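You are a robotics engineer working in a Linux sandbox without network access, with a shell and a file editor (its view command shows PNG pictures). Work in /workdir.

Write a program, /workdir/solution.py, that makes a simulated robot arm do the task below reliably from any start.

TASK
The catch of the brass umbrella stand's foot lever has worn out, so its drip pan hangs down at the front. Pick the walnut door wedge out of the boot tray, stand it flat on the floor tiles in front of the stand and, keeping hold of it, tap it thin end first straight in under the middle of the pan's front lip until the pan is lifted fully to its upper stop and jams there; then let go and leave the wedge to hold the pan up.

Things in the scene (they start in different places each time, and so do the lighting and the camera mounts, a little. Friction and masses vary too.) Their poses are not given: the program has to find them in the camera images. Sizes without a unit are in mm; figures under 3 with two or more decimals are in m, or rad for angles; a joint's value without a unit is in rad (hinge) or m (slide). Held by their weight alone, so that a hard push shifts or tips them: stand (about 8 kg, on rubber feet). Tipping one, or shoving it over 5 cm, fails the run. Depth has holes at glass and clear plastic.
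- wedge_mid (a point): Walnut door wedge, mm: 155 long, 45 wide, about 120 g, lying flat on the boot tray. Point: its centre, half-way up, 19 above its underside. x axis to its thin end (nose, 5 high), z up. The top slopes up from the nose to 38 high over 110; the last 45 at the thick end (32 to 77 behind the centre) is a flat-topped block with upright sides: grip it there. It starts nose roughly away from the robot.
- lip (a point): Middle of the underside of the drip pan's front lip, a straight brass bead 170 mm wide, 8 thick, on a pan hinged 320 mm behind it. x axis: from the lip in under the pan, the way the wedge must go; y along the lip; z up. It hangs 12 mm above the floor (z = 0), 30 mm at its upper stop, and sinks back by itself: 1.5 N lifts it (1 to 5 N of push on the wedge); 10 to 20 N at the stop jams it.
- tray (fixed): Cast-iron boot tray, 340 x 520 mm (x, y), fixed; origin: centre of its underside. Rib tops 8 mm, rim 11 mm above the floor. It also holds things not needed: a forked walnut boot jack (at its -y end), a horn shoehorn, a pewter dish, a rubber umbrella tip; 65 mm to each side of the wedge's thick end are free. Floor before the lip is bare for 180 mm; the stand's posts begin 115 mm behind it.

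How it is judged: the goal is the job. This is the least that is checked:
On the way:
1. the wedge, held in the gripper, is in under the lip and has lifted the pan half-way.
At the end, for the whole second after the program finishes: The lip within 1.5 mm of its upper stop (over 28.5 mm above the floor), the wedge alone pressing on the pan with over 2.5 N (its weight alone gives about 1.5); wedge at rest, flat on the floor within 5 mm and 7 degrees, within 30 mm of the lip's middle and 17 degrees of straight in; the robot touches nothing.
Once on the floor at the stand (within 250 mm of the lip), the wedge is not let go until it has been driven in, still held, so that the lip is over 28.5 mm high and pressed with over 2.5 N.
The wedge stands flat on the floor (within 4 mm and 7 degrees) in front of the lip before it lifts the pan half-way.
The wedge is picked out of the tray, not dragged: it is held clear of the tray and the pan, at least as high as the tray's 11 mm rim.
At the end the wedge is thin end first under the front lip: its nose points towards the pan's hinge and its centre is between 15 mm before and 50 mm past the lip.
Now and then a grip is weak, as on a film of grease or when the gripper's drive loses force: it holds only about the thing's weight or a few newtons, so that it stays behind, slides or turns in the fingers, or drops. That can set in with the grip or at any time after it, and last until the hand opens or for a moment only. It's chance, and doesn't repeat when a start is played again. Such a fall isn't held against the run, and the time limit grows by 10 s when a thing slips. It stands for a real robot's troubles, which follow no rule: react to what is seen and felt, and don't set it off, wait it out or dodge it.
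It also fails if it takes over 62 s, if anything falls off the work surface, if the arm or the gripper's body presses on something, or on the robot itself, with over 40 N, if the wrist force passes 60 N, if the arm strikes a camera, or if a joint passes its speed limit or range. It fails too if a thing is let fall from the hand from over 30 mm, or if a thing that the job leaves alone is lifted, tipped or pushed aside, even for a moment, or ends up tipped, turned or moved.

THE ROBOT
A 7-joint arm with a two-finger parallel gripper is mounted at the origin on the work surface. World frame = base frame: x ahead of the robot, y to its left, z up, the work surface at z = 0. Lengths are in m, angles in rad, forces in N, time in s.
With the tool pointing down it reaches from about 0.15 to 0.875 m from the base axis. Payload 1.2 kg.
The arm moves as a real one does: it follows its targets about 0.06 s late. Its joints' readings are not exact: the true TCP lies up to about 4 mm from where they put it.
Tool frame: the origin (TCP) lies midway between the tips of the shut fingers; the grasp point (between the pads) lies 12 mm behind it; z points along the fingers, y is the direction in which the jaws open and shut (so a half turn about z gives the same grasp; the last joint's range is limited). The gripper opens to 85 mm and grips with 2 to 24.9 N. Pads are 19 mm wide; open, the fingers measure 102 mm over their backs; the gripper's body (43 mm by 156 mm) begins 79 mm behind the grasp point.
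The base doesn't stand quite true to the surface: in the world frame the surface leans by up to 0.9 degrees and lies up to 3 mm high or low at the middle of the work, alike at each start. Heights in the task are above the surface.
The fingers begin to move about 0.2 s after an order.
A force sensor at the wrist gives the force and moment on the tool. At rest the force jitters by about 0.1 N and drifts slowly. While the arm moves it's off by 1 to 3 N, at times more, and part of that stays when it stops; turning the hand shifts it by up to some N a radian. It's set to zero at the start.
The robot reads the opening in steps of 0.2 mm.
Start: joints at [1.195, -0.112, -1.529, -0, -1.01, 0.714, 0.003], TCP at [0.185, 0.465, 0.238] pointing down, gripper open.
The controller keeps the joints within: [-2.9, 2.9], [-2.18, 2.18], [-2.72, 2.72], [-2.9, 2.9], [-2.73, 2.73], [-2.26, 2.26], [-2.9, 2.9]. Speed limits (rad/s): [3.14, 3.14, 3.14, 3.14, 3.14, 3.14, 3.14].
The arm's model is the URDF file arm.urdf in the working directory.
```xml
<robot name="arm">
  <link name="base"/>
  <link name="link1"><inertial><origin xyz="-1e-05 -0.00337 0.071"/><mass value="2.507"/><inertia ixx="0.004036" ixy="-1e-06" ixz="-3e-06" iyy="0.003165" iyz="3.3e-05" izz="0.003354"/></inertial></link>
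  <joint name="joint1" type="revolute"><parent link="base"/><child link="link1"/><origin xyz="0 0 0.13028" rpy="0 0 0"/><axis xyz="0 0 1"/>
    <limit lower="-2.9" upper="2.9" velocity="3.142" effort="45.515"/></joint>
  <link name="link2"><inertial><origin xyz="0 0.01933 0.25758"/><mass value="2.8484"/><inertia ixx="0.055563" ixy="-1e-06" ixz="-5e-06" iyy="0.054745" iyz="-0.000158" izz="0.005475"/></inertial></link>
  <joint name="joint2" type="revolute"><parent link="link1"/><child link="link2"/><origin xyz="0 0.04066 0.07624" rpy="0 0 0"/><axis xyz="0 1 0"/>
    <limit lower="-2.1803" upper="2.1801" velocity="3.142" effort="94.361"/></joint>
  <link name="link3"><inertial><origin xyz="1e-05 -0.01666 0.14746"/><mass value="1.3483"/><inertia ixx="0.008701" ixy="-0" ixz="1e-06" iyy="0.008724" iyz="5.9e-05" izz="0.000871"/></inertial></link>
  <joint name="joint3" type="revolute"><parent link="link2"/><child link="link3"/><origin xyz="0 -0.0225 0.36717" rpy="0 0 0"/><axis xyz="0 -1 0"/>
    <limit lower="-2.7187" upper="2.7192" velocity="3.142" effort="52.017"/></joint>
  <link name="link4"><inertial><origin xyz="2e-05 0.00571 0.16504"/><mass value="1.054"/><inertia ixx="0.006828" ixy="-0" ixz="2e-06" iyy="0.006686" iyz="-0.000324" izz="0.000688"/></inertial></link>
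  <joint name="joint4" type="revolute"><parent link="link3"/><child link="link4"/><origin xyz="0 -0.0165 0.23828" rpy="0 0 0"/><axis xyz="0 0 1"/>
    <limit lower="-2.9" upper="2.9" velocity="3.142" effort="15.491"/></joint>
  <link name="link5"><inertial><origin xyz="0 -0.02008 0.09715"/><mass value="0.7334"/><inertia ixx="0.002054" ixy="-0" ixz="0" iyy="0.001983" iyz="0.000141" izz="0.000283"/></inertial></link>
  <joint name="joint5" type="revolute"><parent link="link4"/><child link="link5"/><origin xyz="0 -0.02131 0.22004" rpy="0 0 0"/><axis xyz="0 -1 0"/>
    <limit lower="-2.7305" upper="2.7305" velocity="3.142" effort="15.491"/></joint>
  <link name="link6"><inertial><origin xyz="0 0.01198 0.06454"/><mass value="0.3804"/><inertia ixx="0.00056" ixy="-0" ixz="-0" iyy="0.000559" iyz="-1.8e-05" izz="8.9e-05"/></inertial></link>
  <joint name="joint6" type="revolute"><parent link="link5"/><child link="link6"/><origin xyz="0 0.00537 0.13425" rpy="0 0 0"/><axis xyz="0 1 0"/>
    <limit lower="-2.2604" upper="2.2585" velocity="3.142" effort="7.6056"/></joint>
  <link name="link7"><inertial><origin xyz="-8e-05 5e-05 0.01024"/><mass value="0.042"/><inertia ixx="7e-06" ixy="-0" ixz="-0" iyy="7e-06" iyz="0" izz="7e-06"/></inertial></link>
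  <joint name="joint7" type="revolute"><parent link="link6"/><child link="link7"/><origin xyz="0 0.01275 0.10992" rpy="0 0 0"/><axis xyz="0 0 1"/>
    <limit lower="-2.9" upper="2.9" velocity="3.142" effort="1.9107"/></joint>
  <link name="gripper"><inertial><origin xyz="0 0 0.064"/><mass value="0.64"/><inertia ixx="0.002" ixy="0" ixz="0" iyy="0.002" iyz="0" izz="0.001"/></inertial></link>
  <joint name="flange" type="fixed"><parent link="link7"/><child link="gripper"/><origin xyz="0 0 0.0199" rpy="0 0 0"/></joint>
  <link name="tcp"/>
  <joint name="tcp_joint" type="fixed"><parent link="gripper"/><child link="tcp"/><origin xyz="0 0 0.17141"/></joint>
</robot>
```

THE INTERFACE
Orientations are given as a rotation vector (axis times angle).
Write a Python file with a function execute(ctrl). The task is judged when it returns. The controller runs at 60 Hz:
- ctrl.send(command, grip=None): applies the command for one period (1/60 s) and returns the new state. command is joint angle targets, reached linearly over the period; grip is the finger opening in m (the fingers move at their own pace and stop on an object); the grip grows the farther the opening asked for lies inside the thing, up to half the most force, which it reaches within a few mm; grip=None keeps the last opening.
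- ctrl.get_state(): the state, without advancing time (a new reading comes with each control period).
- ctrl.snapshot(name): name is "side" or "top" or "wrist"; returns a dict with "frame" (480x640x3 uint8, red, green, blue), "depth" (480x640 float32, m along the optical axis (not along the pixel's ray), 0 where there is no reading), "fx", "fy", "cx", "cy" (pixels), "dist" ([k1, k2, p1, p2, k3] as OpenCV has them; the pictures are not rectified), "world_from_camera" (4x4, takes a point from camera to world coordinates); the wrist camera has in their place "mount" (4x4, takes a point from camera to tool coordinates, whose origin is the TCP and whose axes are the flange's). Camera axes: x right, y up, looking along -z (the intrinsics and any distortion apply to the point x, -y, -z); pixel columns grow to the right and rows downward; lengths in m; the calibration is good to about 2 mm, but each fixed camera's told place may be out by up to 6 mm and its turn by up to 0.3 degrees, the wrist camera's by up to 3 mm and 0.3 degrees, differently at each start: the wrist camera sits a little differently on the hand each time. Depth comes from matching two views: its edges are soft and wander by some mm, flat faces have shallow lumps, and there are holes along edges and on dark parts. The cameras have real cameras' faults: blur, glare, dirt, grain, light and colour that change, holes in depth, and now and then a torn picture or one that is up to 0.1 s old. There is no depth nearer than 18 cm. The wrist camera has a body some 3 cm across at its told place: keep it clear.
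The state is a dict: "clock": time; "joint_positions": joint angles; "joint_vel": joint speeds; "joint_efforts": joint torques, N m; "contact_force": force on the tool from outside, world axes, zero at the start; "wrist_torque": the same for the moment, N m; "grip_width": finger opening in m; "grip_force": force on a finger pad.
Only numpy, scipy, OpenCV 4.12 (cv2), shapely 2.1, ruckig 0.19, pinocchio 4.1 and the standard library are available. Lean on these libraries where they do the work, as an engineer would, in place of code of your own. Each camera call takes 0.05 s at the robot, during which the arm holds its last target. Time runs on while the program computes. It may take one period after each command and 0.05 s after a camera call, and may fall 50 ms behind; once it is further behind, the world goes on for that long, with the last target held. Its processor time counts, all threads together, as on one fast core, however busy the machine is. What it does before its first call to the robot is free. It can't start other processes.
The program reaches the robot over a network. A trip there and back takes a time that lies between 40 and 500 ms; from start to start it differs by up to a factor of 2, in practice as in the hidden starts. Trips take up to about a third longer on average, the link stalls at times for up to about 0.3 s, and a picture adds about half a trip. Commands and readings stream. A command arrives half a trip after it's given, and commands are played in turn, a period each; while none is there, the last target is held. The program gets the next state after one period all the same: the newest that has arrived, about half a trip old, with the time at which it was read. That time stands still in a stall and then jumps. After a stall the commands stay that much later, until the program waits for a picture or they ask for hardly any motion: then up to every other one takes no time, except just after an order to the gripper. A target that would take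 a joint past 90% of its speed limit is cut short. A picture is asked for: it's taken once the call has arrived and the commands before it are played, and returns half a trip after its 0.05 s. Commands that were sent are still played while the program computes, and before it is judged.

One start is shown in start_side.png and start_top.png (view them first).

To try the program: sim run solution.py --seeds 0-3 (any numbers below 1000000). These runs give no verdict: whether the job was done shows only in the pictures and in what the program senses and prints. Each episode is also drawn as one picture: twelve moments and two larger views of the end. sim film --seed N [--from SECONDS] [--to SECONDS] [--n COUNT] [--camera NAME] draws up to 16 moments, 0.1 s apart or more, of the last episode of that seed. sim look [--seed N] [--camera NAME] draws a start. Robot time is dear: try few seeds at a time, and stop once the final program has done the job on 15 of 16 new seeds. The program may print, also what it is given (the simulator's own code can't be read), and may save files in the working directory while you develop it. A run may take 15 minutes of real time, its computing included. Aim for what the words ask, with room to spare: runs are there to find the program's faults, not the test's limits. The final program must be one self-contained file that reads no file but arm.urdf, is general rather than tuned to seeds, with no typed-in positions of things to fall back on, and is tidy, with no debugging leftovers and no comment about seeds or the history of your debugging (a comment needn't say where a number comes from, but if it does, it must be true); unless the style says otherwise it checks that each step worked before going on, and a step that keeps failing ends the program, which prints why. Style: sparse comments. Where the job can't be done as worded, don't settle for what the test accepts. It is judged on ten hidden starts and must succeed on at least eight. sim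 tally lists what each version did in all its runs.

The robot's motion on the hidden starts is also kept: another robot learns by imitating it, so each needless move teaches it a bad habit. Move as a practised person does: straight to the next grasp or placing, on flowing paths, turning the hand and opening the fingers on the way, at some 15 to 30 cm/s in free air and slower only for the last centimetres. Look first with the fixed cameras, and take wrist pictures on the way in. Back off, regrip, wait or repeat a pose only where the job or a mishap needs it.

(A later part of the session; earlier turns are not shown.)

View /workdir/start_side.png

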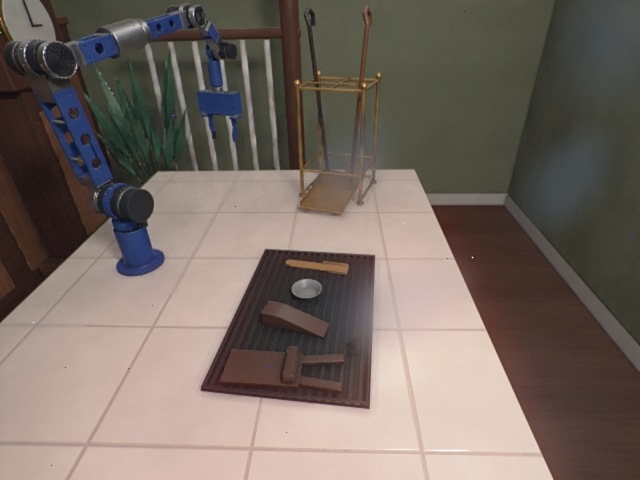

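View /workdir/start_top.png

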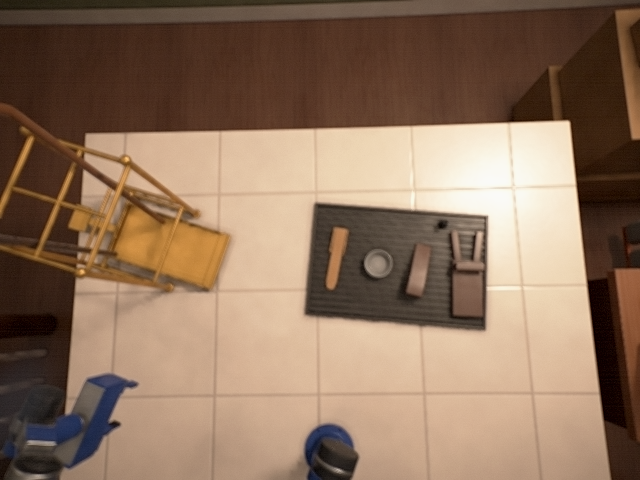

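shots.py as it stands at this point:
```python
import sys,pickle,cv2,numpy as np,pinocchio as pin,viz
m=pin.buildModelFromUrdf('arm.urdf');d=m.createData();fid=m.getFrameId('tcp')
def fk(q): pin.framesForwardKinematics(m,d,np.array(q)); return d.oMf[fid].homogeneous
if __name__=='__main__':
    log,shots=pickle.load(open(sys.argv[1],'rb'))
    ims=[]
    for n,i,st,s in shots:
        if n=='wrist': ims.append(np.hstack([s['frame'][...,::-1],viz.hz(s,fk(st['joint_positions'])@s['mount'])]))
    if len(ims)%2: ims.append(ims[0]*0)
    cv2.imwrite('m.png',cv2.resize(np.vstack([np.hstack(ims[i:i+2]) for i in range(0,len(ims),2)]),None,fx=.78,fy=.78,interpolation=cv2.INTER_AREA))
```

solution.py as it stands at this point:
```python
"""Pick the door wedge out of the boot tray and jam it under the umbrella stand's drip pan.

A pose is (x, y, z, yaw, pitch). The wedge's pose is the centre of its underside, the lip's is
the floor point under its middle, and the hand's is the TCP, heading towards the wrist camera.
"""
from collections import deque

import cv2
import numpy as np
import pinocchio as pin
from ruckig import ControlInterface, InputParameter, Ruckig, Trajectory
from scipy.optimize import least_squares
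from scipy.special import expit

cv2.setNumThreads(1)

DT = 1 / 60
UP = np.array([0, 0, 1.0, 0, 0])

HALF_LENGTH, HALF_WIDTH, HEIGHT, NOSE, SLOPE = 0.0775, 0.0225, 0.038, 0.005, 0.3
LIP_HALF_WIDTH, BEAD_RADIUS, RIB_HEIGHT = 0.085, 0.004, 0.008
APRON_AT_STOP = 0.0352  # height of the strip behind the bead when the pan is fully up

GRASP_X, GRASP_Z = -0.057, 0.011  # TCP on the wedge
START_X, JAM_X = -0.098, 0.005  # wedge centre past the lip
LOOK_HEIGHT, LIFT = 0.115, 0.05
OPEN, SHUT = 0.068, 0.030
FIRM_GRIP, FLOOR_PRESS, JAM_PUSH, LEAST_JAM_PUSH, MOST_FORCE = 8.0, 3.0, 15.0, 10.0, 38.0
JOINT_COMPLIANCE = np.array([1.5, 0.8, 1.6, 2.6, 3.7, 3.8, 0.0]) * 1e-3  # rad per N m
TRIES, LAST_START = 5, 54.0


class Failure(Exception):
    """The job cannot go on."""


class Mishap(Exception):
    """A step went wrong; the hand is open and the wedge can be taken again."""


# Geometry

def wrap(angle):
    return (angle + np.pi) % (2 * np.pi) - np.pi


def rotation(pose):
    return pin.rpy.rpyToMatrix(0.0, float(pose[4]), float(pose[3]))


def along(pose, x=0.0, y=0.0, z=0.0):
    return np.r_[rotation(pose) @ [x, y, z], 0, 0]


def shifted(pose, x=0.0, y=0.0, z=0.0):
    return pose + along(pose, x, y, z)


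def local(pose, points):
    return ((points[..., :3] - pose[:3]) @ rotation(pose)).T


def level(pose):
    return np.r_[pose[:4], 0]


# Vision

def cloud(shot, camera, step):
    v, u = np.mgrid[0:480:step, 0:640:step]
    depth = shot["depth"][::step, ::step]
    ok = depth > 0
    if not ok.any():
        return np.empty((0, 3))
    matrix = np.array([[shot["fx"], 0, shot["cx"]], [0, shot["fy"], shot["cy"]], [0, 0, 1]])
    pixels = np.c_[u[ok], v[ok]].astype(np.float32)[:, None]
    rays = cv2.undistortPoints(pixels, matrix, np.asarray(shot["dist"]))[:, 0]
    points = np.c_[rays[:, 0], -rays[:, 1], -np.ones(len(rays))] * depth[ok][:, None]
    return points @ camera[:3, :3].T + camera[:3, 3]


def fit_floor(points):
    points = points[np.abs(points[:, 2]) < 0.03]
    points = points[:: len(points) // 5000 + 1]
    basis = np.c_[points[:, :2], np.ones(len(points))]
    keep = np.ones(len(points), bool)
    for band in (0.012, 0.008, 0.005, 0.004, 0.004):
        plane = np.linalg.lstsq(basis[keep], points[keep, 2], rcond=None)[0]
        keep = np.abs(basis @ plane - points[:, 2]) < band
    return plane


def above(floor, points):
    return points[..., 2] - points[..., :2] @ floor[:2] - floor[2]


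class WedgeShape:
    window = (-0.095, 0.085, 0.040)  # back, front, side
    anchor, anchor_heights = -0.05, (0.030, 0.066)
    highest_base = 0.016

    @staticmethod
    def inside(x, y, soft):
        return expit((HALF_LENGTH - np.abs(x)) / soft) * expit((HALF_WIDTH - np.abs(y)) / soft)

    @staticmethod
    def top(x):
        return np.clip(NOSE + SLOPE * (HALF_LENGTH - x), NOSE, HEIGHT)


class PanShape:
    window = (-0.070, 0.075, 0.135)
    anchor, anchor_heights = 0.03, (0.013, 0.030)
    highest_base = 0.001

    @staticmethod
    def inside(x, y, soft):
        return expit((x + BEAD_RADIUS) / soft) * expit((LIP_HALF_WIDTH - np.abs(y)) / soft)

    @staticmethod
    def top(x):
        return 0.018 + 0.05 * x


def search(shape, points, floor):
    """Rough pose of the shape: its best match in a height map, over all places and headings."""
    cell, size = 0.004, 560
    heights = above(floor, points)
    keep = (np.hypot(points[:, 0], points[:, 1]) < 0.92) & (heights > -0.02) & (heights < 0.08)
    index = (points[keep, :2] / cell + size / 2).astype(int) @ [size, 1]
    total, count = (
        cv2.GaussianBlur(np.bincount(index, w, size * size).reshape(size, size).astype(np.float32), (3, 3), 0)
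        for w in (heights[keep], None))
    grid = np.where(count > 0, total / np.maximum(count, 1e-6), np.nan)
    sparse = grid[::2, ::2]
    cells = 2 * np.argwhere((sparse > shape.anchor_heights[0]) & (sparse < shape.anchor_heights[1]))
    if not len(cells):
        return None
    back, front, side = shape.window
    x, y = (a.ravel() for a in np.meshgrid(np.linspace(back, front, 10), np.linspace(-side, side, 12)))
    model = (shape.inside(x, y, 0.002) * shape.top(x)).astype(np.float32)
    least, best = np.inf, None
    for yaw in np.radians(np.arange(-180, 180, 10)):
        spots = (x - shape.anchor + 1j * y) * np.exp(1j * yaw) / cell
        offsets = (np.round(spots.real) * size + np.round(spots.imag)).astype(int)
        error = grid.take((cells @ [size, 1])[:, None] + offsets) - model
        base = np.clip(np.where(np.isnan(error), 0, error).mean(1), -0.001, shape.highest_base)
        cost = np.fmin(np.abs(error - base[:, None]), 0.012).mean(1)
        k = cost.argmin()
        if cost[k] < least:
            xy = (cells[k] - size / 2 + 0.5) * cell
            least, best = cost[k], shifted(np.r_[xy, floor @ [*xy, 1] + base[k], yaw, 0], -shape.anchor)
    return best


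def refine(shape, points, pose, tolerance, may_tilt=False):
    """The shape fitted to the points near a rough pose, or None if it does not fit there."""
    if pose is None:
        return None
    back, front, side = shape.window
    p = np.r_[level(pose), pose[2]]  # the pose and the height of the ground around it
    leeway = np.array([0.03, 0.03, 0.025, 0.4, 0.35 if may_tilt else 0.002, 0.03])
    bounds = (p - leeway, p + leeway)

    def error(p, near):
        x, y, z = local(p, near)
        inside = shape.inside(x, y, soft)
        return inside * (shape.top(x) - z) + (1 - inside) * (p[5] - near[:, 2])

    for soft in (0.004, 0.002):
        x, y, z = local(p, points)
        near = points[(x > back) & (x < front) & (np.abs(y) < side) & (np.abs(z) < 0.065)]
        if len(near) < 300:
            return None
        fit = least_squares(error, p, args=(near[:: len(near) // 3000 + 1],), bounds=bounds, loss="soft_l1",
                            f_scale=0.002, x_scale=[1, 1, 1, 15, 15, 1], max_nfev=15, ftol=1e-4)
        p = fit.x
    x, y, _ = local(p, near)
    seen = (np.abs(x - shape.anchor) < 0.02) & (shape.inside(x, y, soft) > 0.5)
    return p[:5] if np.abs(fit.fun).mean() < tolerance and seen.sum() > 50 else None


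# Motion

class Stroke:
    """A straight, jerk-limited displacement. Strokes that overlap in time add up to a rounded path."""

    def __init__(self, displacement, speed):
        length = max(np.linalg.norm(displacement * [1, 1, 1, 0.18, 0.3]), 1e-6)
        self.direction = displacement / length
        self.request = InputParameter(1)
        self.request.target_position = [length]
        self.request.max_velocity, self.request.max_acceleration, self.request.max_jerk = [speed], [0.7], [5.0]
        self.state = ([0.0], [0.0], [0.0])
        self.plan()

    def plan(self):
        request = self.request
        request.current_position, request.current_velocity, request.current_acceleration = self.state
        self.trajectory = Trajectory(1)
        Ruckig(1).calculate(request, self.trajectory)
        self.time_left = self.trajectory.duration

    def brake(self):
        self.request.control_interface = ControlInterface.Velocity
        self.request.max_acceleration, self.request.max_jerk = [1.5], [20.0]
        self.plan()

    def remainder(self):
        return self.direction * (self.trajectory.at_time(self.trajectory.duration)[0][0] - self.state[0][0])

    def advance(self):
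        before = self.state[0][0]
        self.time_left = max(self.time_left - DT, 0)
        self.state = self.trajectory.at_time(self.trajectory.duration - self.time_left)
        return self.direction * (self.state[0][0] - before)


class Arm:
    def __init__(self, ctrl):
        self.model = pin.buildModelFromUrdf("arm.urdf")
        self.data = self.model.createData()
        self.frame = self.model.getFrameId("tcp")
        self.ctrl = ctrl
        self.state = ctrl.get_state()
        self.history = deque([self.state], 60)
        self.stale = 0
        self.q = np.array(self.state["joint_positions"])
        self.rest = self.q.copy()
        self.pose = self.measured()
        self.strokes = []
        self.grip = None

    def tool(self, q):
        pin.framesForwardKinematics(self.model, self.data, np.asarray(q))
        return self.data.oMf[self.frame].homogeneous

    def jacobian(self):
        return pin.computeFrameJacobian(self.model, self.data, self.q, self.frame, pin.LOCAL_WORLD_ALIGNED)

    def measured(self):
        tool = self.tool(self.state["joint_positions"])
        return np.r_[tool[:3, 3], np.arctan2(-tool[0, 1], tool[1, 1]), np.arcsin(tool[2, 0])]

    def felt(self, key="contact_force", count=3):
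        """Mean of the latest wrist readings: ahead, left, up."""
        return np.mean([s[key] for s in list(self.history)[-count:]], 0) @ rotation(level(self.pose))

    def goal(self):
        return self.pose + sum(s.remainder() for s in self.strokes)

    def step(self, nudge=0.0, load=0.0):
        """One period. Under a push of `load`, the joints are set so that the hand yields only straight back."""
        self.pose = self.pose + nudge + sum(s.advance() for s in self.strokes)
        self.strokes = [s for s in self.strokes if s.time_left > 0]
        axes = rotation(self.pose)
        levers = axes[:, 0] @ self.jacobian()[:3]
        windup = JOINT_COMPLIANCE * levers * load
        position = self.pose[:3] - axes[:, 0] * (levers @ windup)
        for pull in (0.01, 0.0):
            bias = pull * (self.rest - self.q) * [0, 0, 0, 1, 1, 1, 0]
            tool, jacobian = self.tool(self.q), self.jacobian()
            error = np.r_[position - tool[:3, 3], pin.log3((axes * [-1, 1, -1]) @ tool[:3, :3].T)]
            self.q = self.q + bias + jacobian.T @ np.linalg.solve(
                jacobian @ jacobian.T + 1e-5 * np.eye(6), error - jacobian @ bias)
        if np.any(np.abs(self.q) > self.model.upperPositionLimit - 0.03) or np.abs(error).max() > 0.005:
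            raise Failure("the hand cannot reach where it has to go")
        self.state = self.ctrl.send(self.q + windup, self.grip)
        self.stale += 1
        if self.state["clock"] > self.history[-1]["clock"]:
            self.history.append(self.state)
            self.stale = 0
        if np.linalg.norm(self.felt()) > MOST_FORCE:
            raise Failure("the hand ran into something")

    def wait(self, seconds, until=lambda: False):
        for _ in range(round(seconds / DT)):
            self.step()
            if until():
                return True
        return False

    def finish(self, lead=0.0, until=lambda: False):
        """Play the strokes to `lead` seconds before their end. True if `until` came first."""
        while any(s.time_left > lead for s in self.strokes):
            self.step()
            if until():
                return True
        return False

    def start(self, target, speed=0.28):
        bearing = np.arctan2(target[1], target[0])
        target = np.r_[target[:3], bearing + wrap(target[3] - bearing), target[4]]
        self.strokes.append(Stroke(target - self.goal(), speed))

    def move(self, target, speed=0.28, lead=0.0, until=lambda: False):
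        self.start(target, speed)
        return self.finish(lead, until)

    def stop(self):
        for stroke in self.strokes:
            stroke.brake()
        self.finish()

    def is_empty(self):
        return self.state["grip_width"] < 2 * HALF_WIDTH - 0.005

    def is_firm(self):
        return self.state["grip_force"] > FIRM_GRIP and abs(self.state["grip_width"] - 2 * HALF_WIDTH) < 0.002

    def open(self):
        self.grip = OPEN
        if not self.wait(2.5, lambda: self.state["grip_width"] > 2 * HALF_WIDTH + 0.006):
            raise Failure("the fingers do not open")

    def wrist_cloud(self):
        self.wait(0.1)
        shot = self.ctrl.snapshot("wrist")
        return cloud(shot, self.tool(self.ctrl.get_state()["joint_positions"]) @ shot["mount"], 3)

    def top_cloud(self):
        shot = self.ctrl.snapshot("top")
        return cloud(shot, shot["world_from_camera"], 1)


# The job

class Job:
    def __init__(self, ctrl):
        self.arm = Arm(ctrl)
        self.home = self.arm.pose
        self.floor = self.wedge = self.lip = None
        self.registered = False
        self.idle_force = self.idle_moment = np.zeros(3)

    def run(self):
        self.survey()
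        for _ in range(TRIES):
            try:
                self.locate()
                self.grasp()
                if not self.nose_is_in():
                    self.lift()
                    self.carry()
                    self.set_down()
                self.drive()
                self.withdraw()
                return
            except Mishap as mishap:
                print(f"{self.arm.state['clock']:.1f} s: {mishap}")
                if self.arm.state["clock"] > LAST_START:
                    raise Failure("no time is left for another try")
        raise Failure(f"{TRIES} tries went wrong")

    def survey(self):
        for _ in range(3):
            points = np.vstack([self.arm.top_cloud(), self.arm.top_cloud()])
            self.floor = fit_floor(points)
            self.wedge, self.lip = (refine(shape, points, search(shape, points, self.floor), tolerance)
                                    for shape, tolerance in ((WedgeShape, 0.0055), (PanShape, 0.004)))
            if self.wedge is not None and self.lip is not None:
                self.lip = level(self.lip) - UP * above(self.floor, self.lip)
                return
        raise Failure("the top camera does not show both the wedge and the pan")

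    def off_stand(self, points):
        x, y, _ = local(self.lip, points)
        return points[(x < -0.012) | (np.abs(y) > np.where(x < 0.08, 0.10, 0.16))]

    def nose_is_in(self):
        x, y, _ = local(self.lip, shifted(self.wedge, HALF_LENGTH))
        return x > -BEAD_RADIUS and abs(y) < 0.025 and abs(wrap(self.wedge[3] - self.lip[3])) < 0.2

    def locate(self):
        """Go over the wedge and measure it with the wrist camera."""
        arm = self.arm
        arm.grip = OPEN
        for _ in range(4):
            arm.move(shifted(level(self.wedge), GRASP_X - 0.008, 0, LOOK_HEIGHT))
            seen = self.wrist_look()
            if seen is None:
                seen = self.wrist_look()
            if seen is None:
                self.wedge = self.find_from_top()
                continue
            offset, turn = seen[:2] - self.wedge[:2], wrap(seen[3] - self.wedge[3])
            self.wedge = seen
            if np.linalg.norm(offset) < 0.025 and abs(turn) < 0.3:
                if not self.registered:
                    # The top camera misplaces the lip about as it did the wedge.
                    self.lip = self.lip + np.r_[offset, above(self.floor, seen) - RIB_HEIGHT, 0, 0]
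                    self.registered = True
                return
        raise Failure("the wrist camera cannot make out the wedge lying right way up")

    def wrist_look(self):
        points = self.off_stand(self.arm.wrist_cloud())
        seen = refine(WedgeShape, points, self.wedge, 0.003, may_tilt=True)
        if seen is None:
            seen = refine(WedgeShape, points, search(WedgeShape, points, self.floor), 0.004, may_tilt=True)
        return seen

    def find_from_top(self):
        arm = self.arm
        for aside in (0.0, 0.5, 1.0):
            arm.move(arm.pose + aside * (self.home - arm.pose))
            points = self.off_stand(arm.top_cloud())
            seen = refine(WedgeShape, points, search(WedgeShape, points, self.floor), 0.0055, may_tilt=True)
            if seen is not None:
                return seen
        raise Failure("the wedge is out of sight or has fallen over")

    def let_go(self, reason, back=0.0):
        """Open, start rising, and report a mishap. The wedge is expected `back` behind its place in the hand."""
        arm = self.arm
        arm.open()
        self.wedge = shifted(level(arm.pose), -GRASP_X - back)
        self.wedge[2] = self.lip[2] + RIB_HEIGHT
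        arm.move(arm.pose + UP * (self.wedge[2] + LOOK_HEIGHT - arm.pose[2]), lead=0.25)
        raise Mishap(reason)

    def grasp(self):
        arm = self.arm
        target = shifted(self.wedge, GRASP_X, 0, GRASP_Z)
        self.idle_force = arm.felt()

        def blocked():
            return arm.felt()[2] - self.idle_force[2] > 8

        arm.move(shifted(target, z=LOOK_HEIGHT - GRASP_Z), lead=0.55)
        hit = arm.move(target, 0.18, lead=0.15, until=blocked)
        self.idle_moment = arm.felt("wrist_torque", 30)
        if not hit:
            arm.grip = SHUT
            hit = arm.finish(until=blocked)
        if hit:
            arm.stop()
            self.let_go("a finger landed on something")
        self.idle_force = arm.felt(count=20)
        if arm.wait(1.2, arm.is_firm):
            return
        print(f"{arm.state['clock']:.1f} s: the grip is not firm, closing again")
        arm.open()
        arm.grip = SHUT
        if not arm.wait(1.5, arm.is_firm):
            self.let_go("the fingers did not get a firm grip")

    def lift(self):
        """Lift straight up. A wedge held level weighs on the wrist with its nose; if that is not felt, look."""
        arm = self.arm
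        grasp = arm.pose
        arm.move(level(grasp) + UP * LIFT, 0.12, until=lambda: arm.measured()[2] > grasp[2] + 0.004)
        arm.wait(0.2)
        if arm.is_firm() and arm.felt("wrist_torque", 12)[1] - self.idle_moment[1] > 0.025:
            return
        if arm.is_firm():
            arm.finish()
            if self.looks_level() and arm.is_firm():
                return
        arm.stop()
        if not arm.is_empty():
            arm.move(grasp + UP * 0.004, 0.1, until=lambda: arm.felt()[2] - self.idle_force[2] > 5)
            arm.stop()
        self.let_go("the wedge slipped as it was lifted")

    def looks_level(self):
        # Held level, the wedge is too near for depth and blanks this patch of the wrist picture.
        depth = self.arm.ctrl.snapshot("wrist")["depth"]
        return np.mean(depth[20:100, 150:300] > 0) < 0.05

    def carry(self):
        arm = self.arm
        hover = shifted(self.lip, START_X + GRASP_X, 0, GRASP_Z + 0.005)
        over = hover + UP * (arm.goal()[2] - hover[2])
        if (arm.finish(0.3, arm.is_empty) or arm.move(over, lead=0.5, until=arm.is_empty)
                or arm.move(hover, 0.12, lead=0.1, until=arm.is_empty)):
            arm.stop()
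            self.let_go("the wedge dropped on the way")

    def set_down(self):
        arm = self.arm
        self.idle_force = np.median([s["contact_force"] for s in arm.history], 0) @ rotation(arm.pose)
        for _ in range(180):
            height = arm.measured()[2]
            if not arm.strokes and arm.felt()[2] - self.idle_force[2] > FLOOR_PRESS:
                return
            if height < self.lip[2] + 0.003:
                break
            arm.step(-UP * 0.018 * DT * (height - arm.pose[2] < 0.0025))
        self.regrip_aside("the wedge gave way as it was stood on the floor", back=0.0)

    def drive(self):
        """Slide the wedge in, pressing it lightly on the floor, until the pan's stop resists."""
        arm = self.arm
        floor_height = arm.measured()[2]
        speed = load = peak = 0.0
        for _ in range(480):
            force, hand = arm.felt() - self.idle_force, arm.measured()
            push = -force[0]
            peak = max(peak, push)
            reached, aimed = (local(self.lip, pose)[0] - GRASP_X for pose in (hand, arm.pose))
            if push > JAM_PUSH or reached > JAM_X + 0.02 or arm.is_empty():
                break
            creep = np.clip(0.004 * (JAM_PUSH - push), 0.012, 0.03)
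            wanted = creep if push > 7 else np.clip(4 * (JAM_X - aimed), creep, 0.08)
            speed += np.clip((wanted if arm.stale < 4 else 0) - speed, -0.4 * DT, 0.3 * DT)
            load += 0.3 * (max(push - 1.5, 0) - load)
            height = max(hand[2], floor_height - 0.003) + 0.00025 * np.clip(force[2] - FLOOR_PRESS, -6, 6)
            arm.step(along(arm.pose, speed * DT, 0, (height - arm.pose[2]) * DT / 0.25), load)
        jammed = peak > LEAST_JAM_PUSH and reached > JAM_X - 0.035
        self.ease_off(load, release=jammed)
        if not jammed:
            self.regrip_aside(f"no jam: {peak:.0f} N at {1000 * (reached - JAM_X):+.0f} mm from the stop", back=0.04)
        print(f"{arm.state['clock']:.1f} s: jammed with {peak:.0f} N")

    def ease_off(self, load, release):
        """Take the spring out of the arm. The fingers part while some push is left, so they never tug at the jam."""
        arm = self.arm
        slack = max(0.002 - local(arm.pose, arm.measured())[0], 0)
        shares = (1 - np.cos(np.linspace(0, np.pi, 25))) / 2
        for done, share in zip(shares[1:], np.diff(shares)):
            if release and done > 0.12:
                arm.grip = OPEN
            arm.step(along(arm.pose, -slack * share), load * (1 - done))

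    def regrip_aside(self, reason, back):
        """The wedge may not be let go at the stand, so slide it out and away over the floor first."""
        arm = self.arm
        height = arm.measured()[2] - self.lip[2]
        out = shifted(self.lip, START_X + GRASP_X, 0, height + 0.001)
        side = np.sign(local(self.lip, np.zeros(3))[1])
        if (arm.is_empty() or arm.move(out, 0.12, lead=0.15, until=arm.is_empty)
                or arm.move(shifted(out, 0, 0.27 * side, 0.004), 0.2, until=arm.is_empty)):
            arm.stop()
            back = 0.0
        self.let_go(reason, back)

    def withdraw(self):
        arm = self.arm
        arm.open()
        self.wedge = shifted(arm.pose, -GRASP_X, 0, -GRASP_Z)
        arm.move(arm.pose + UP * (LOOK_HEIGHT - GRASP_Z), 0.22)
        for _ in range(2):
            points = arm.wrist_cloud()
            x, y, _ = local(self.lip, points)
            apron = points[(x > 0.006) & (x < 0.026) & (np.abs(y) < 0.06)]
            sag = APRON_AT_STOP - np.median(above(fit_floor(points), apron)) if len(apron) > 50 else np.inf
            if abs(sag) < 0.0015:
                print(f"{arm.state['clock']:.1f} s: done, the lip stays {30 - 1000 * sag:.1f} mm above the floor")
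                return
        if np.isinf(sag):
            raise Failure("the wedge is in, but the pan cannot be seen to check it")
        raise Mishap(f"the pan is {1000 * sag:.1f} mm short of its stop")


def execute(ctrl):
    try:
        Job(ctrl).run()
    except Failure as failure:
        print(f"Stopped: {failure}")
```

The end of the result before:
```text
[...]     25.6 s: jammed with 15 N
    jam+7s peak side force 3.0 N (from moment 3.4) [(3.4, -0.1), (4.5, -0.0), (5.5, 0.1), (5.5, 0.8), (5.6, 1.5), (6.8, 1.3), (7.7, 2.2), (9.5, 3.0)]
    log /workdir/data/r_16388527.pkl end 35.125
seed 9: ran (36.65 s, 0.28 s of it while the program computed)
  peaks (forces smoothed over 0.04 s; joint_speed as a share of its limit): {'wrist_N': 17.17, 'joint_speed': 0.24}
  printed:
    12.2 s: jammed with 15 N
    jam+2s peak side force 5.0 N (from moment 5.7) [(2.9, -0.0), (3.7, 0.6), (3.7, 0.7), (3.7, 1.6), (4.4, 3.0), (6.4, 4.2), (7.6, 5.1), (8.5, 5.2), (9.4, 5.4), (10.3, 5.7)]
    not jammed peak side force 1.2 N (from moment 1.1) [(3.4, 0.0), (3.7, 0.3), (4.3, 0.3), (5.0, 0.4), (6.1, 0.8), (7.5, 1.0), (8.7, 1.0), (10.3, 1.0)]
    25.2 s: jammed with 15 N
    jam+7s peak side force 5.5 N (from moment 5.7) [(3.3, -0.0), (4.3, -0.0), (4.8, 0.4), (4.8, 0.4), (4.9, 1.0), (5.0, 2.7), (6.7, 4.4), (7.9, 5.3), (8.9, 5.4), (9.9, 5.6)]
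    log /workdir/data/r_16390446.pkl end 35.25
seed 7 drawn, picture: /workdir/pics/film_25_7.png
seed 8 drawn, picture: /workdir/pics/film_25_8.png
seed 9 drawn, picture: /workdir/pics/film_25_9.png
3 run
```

```bash
cd /workdir; sed -i 's/= 8.0, 3.0, 15.0, 10.0, 38.0/= 10.0, 3.0, 15.0, 10.0, 38.0/' solution.py
cat > t2.py <<'E'
from solution import *
import solution,pickle,glob
from shots import fk
np.set_printoptions(precision=1,suppress=True,linewidth=200)
U=np.array([1000,1000,1000,57.3,57.3])
ls=solution.least_squares;last=[0]
def L(*a,**k):
    r=ls(*a,**k);last[0]=round(1000*np.abs(r.fun).mean(),1);return r
solution.least_squares=L
for f in sorted(glob.glob('data/r_*')):
    log,shots=pickle.load(open(f,'rb'))
    n,i,st,s=[x for x in shots if x[0]=='wrist'][0]
    T=fk(st['joint_positions']);P=cloud(s,T@s['mount'],3)
    p=shifted(np.r_[T[:3,3],np.arctan2(-T[0,1],T[1,1]),0],.065,0,-.115)
    w=refine(WedgeShape,P,p,.003,True)
    x,y,z=local(w,P);m=(abs(y)<.014)&(x>-.066)&(x<.06); c=np.polyfit(x[m],z[m]-WedgeShape.top(x[m]),1)
    print(f,w*U,last[0],'inner residual slope deg %.2f offset mm %.2f'%(c[0]*57.3,c[1]*1000))
E
OMP_NUM_THREADS=1 python3 t2.py
cat > inj.py <<'E'

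_ph={'name':None,'n':0,'state':0,'k':0}
def _wrapm(name):
    f=getattr(Job,name)
    def g(self,*a,**k):
        _ph['name']=name;_ph['n']=0; return f(self,*a,**k)
    setattr(Job,name,g)
for _n in ('grasp','lift','carry','set_down','drive','withdraw'): _wrapm(_n)
_firm=Arm.is_firm
if _HIDE: Arm.is_firm=lambda s: (not s.is_empty()) if _ph['state']==1 else _firm(s)
def _inject(rec,q,grip):
    _ph['n']+=1
    if _ph['state']==0 and _ph['name']==_WHEN and _ph['n']>_DELAY*60: _ph['state']=1; print('inject at',rec.get_state()['clock'])
    if _ph['state']==1:
        _ph['k']+=1
        if grip==OPEN or _ph['k']>_DUR*60: _ph['state']=2
        elif rec.get_state()['grip_force']>0 or _ph['k']<30: grip=_W
        else: _ph['state']=2
    return q,grip
E
cat > inj.sh <<'E'
# phase delay duration width hide seed
(cat solution.py; echo "_WHEN,_DELAY,_DUR,_W,_HIDE='$1',$2,$3,$4,$5"; cat inj.py rec.py) > dev.py; sim run dev.py --seeds $6 | grep -v '^1 run'
E
sh inj.sh lift 0 99 .0448 1 10; sh inj.sh drive .3 99 .0447 1 11;  sh inj.sh carry .9 .5 .05 0 1
```

```text
data/r_15628195.pkl [504.3 -55.5  13.6   9.3  -0.5] 1.9 inner residual slope deg 0.24 offset mm -0.72
data/r_15628280.pkl [487.6 -38.3  11.6   8.   -0.6] 2.1 inner residual slope deg 0.24 offset mm -0.68
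data/r_15661089.pkl [ 492.1 -295.7    8.8    2.1   -0.6] 2.0 inner residual slope deg 0.29 offset mm -0.66
data/r_16242910.pkl [ 538.2 -293.9   11.2   -4.3   -0.6] 2.0 inner residual slope deg 0.29 offset mm -0.66
data/r_16247333.pkl [488.5 -38.3  11.4   7.7  -0.3] 2.0 inner residual slope deg 0.32 offset mm -0.70
data/r_16388269.pkl [488.  -38.3  11.5   7.7  -0.5] 2.0 inner residual slope deg 0.35 offset mm -0.67
data/r_16388527.pkl [ 538.1 -293.9   11.3   -4.4   -0.6] 2.0 inner residual slope deg 0.35 offset mm -0.71
data/r_16390446.pkl [ 492.4 -181.8   12.   -10.8   -0.9] 1.9 inner residual slope deg 0.43 offset mm -0.68
data/r_88028256.pkl [ 557.5 -156.2   11.7   -4.7   -0.5] 1.9 inner residual slope deg 0.28 offset mm -0.68
data/r_88270342.pkl [ 561.3 -310.1   10.4    0.2   -0.4] 1.9 inner residual slope deg 0.40 offset mm -0.67
data/r_88470048.pkl [561.7 -52.2   6.6  -8.8  -0.7] 2.1 inner residual slope deg 0.35 offset mm -0.72
data/r_88470631.pkl [550.4 -41.3   9.5  -3.7  -0.7] 2.0 inner residual slope deg 0.33 offset mm -0.68
data/r_88471443.pkl [ 489.6 -292.1   12.3    7.3   -0.5] 1.9 inner residual slope deg 0.28 offset mm -0.64
seed 10: ran (17.68 s, 0.24 s of it while the program computed)
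  peaks (forces smoothed over 0.04 s; joint_speed as a share of its limit): {'wrist_N': 13.27, 'joint_speed': 0.26}
  printed:
    inject at 5.9
    14.8 s: jammed with 13 N
    16.1 s: done, the lip stays 30.2 mm above the floor
    log /workdir/data/r_16710625.pkl end 16.3333
seed 10 drawn, picture: /workdir/pics/film_26_10.png
seed 11: ran (13.83 s, 0.2 s of it while the program computed)
  peaks (forces smoothed over 0.04 s; joint_speed as a share of its limit): {'wrist_N': 15.97, 'joint_speed': 0.23}
  printed:
    inject at 8.2583
    11.2 s: jammed with 15 N
    12.3 s: done, the lip stays 30.1 mm above the floor
    log /workdir/data/r_16730752.pkl end 12.4917
seed 11 drawn, picture: /workdir/pics/film_27_11.png
seed 1: ran (22.57 s, 0.18 s of it while the program computed)
  peaks (forces smoothed over 0.04 s; joint_speed as a share of its limit): {'wrist_N': 17.71, 'joint_speed': 0.26}
  printed:
    inject at 7.3167
    9.5 s: the wedge dropped on the way
    19.9 s: jammed with 15 N
    21.0 s: done, the lip stays 30.1 mm above the floor
    log /workdir/data/r_16763015.pkl end 21.2333
seed 1 drawn, picture: /workdir/pics/film_28_1.png
```

```bash
cd /workdir; python3 plot.py data/r_16710625.pkl 5 20; cp p.png p0.png; python3 plot.py data/r_16763015.pkl 6 22; python3 shots.py data/r_16763015.pkl; python3 -c "
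import pickle
for f in ['16710625','16730752']:
    log,_=pickle.load(open(f'data/r_{f}.pkl','rb')); print([(l[1],round(l[2]['grip_force'],1),round(l[2]['grip_width'],4)) for l in log[380:640:40]])"
```

View /workdir/p0.png

View /workdir/pics/film_28_1.png

View /workdir/m.png

```text
[(0.0448, 10.3, 0.0451), (0.0448, 10.3, 0.0451), (0.0448, 10.3, 0.0451), (0.0448, 10.3, 0.0451), (0.0448, 10.3, 0.0451), (0.0448, 7.9, 0.0449), (0.0448, 7.9, 0.0449)]
[(0.03, 12.4, 0.0449), (0.03, 12.5, 0.0449), (0.0447, 12.4, 0.0449), (0.0447, 10.6, 0.0449), (0.0447, 10.6, 0.0449), (0.0447, 10.6, 0.0449), (0.068, 10.6, 0.0449)]
```

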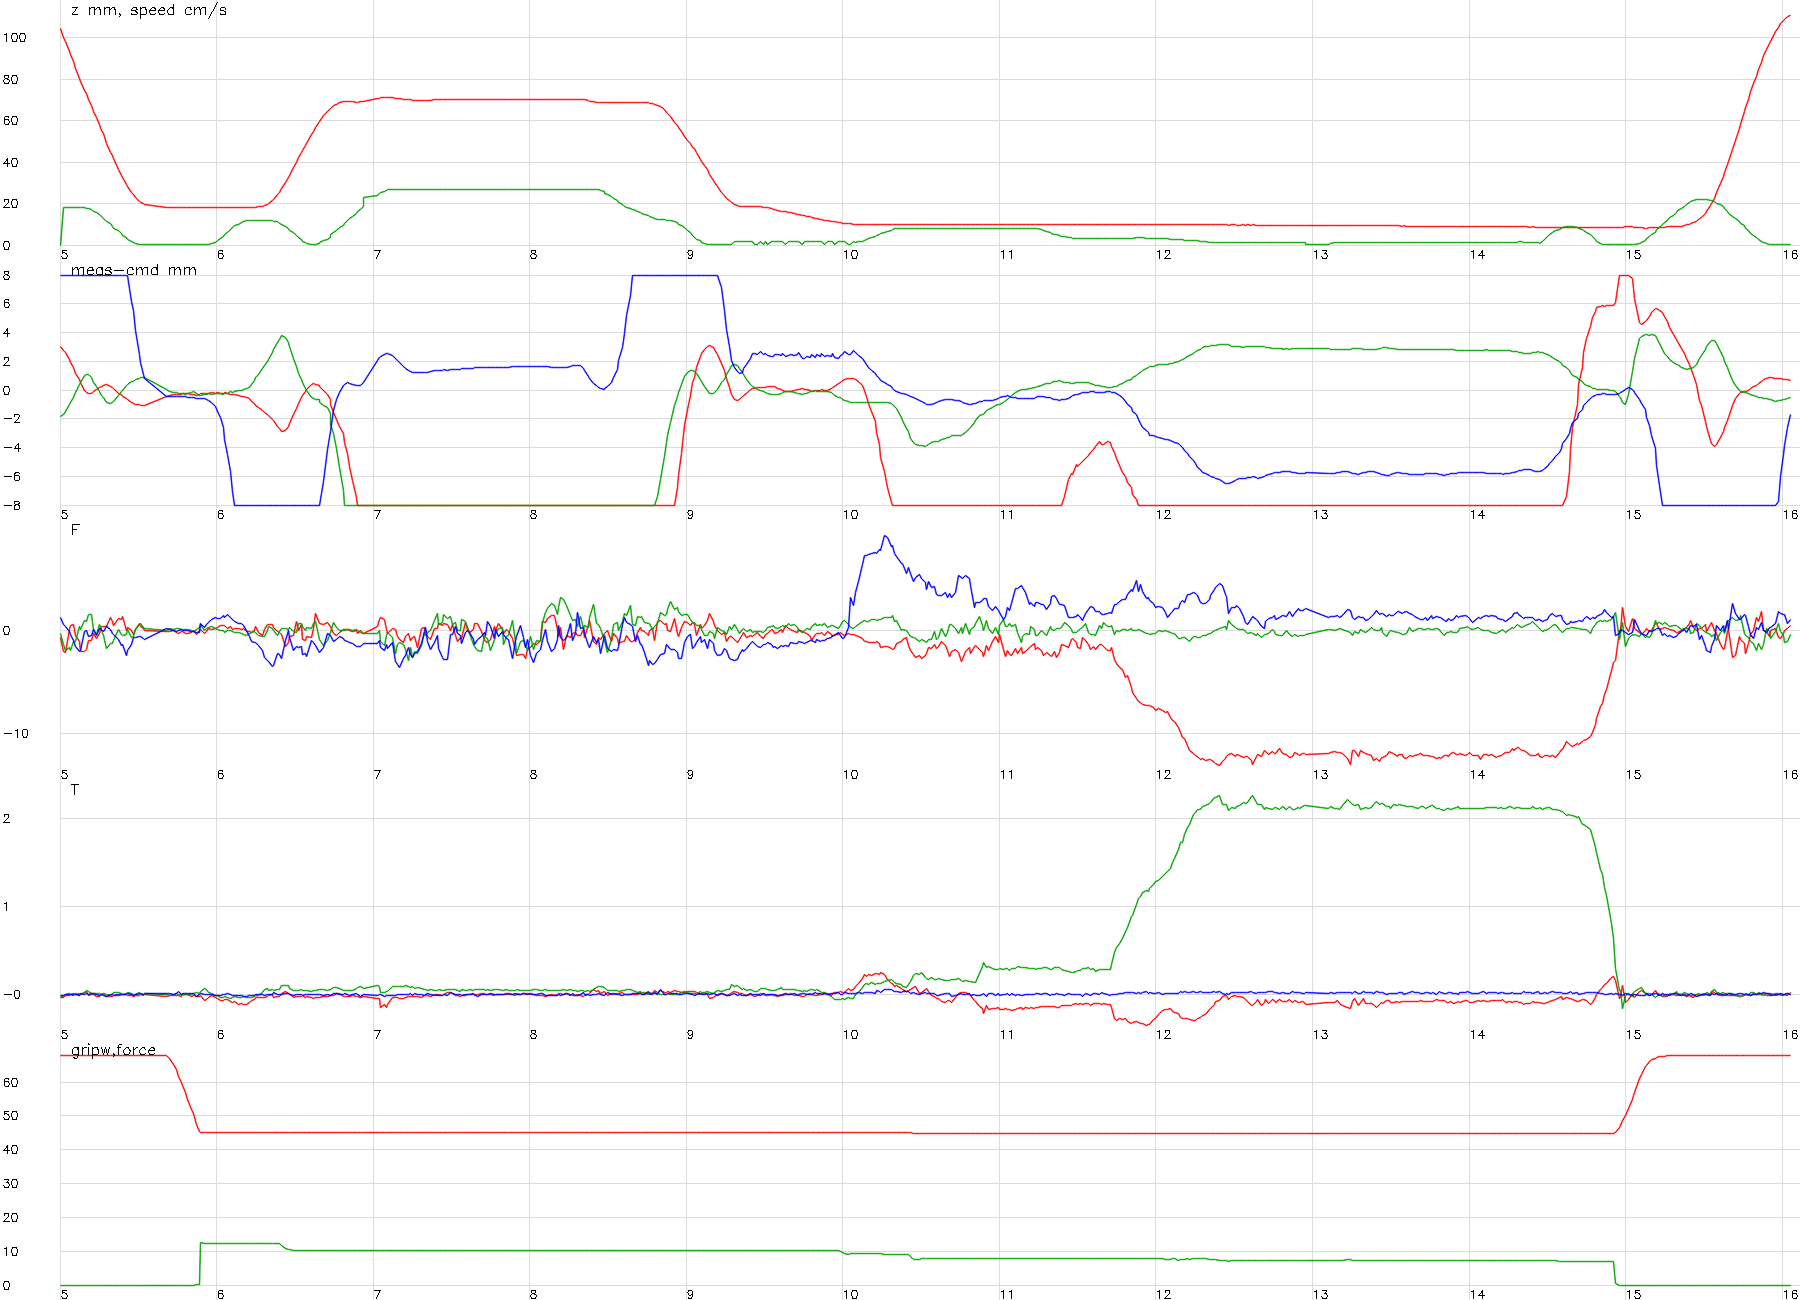

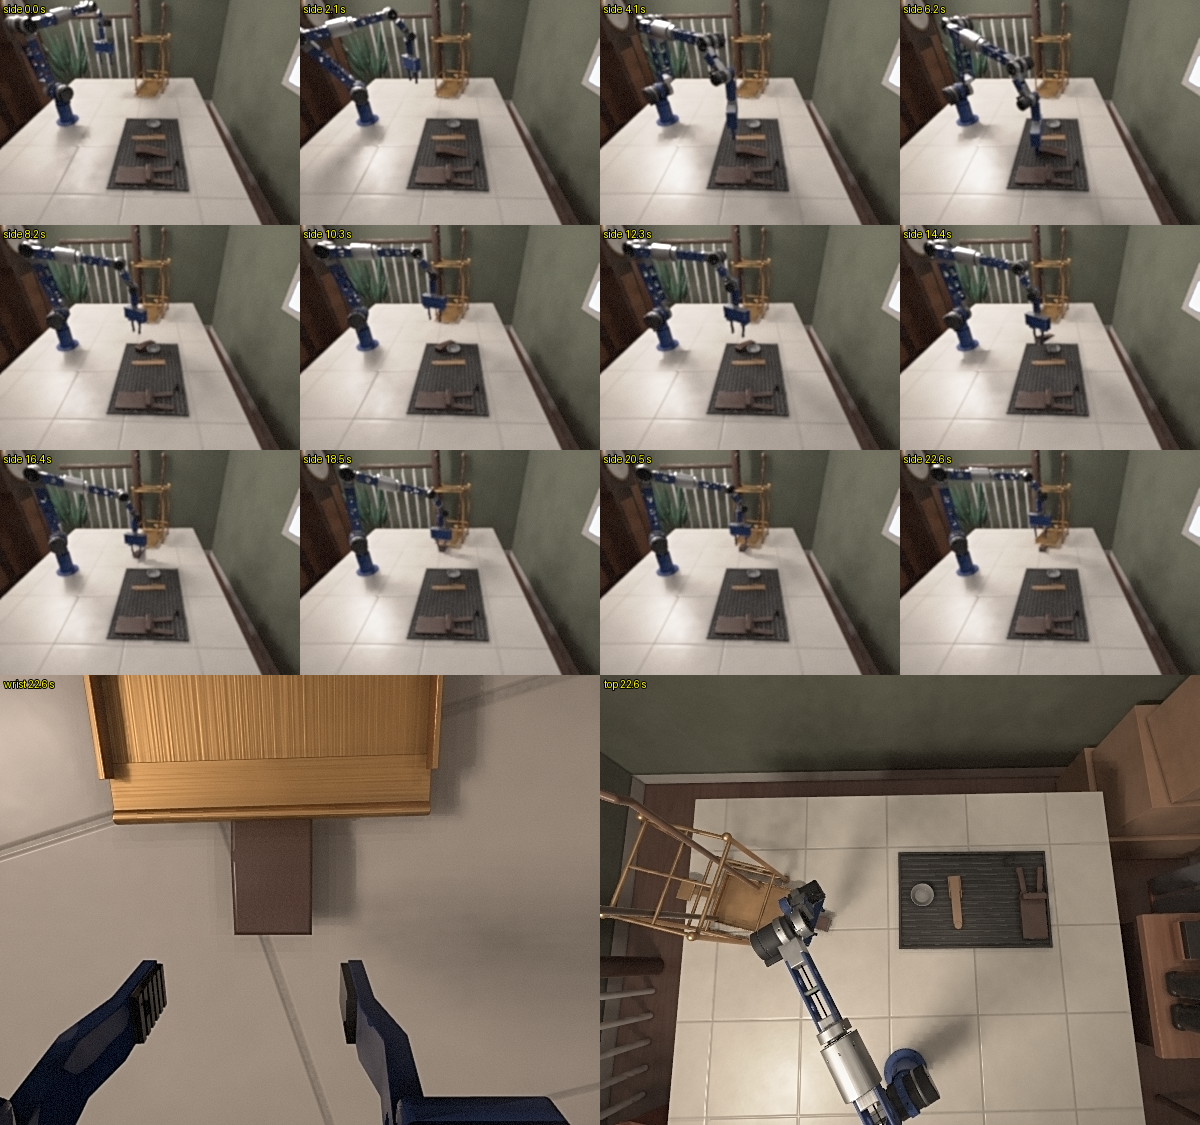

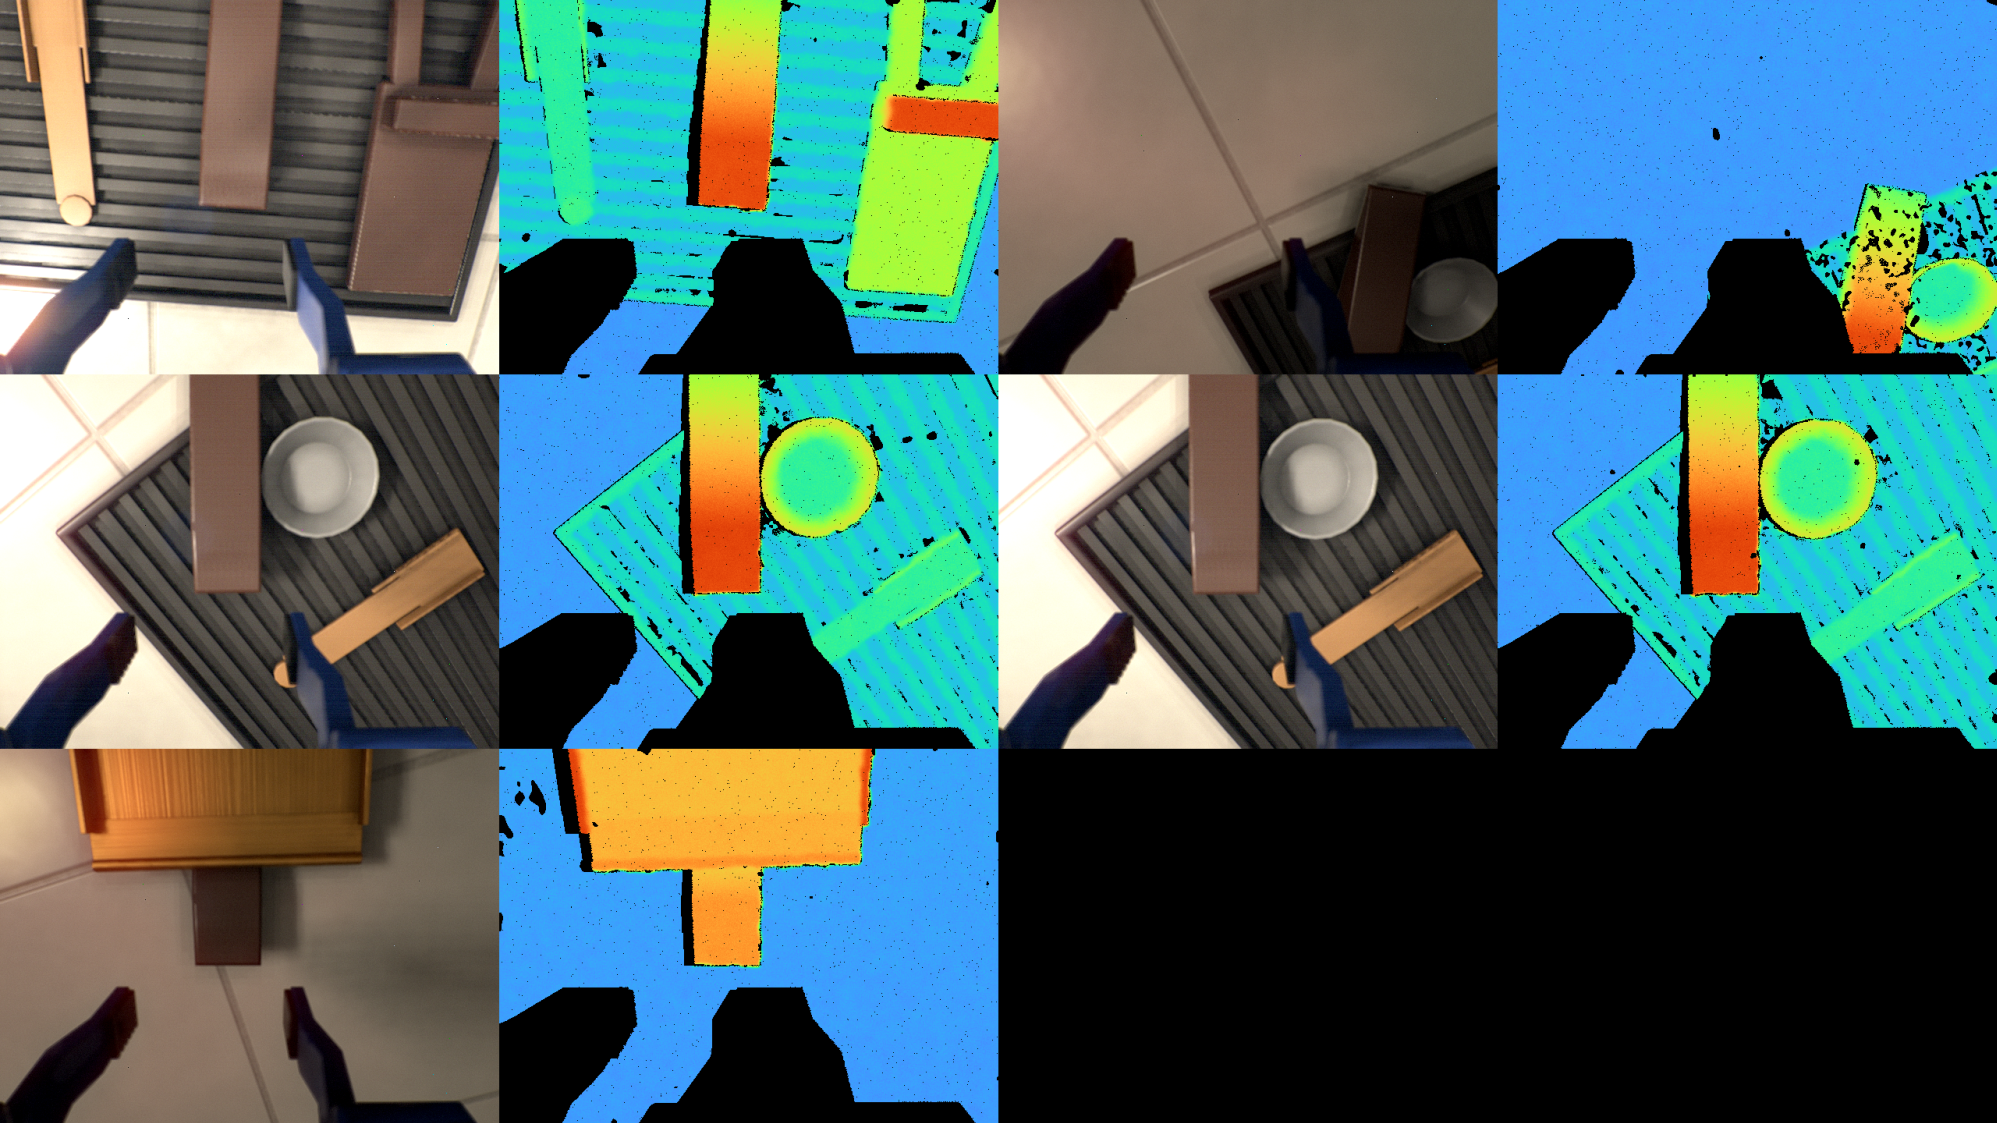

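```bash
cd /workdir; python3 - <<'E'
s=open('solution.py').read()
def R(a,b):
    global s
    assert s.count(a)==1,a
    s=s.replace(a,b)
R("UP * LIFT, 0.12, until","UP * LIFT, 0.08, until")
R("arm.step(-UP * 0.018 * DT * (height - arm.pose[2] < 0.0025))","arm.step(-UP * DT * np.clip(12 * (0.004 + arm.pose[2] - height), 0, 0.018))")
R('''    def let_go(self, reason, back=0.0):
        """Open, start rising, and report a mishap. The wedge is expected `back` behind its place in the hand."""
        arm = self.arm
        arm.open()
        self.wedge = shifted(level(arm.pose), -GRASP_X - back)
        self.wedge[2] = self.lip[2] + RIB_HEIGHT
''','''    def let_go(self, reason, back=0.0):
        """Stop, open, rise and report a mishap. The wedge is expected `back` behind its place in the hand."""
        arm = self.arm
        self.wedge = shifted(level(arm.measured()), -GRASP_X - back)
        self.wedge[2] = self.lip[2] + RIB_HEIGHT
        arm.stop()
        arm.open()
''')
R('''            arm.stop()
            self.let_go("a finger''','''            self.let_go("a finger''')
R('''            arm.stop()
            self.let_go("the wedge dropped''','''            self.let_go("the wedge dropped''')
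R('''            arm.stop()
            back = 0.0''','''            back = 0.0''')
R("0.27 * side","0.28 * side")
R('''        target = shifted(self.wedge, GRASP_X, 0, GRASP_Z)
''','''        target = shifted(self.wedge, GRASP_X, 0, GRASP_Z)
        if self.nose_is_in():
            target = level(target)
''')
R('''        speed = load = peak = 0.0
''','''        speed = load = peak = 0.0
        limit = JAM_X + 0.02
''')
R('''            if push > JAM_PUSH or reached > JAM_X + 0.02 or arm.is_empty():
''','''            if push > LEAST_JAM_PUSH:
                limit = min(limit, reached + 0.006)
            if push > JAM_PUSH or reached > limit or arm.is_empty() or arm.stays_weak():
''')
R('''    def open(self):''','''    def stays_weak(self):
        return all(s["grip_force"] < FIRM_GRIP for s in list(self.history)[-24:])

    def open(self):''')
R('''            if height < self.lip[2] + 0.003:''','''            if height < self.lip[2] + 0.002 or arm.is_empty() or arm.stays_weak():''')
open('solution.py','w').write(s)
E
cat > weak.py <<'E'

_w={'on':0}
_firm,_sw,_open=Arm.is_firm,Arm.stays_weak,Arm.open
if _HIDE:
    Arm.is_firm=lambda s:(not s.is_empty()) if _w['on']==1 else _firm(s)
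    Arm.stays_weak=lambda s:False if _w['on']==1 else _sw(s)
def _o(s):
    if _w['on']==1:_w['on']=2
    _open(s)
Arm.open=_o
_f=getattr(Job,_WHEN)
def _g(self):
    a=self.arm
    if not _w['on']:
        if _WHEN=='drive': a.move(a.measured())
        a.grip=.048;a.wait(.7)
        while a.state['grip_force']<_F and a.grip>.04:
            a.grip-=.0002 if a.grip>.0456 else .00001; a.step()
        a.wait(.5);print('weak',a.grip,a.state['grip_force'],a.state['clock']);_w['on']=1
    _f(self)
setattr(Job,_WHEN,_g)
E
cat > weak.sh <<'E'
(cat solution.py; echo "_WHEN,_F,_HIDE='$1',$2,$3"; cat weak.py rec.py) > dev.py; sim run dev.py --seeds $4 | grep -v '^1 run'
E
sh weak.sh lift .8 1 10; sh weak.sh drive .2 1 3
```

```text
seed 10: ran (22.91 s, 0.24 s of it while the program computed)
  peaks (forces smoothed over 0.04 s; joint_speed as a share of its limit): {'wrist_N': 16.17, 'joint_speed': 0.27}
  printed:
    weak 0.04498999999999989 6.0717543214559555 8.0083
    10.9 s: the wedge slipped as it was lifted
    20.2 s: jammed with 15 N
    21.3 s: done, the lip stays 30.1 mm above the floor
    log /workdir/data/r_16916134.pkl end 21.575
seed 10 drawn, picture: /workdir/pics/film_29_10.png
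seed 3: ran (17.46 s, 0.18 s of it while the program computed)
  peaks (forces smoothed over 0.04 s; joint_speed as a share of its limit): {'wrist_N': 11.83, 'joint_speed': 0.27}
  printed:
    weak 0.04482999999999984 6.018904075026512 11.85
    14.8 s: jammed with 11 N
    15.9 s: done, the lip stays 29.6 mm above the floor
    log /workdir/data/r_16936853.pkl end 16.1333
seed 3 drawn, picture: /workdir/pics/film_30_3.png
```

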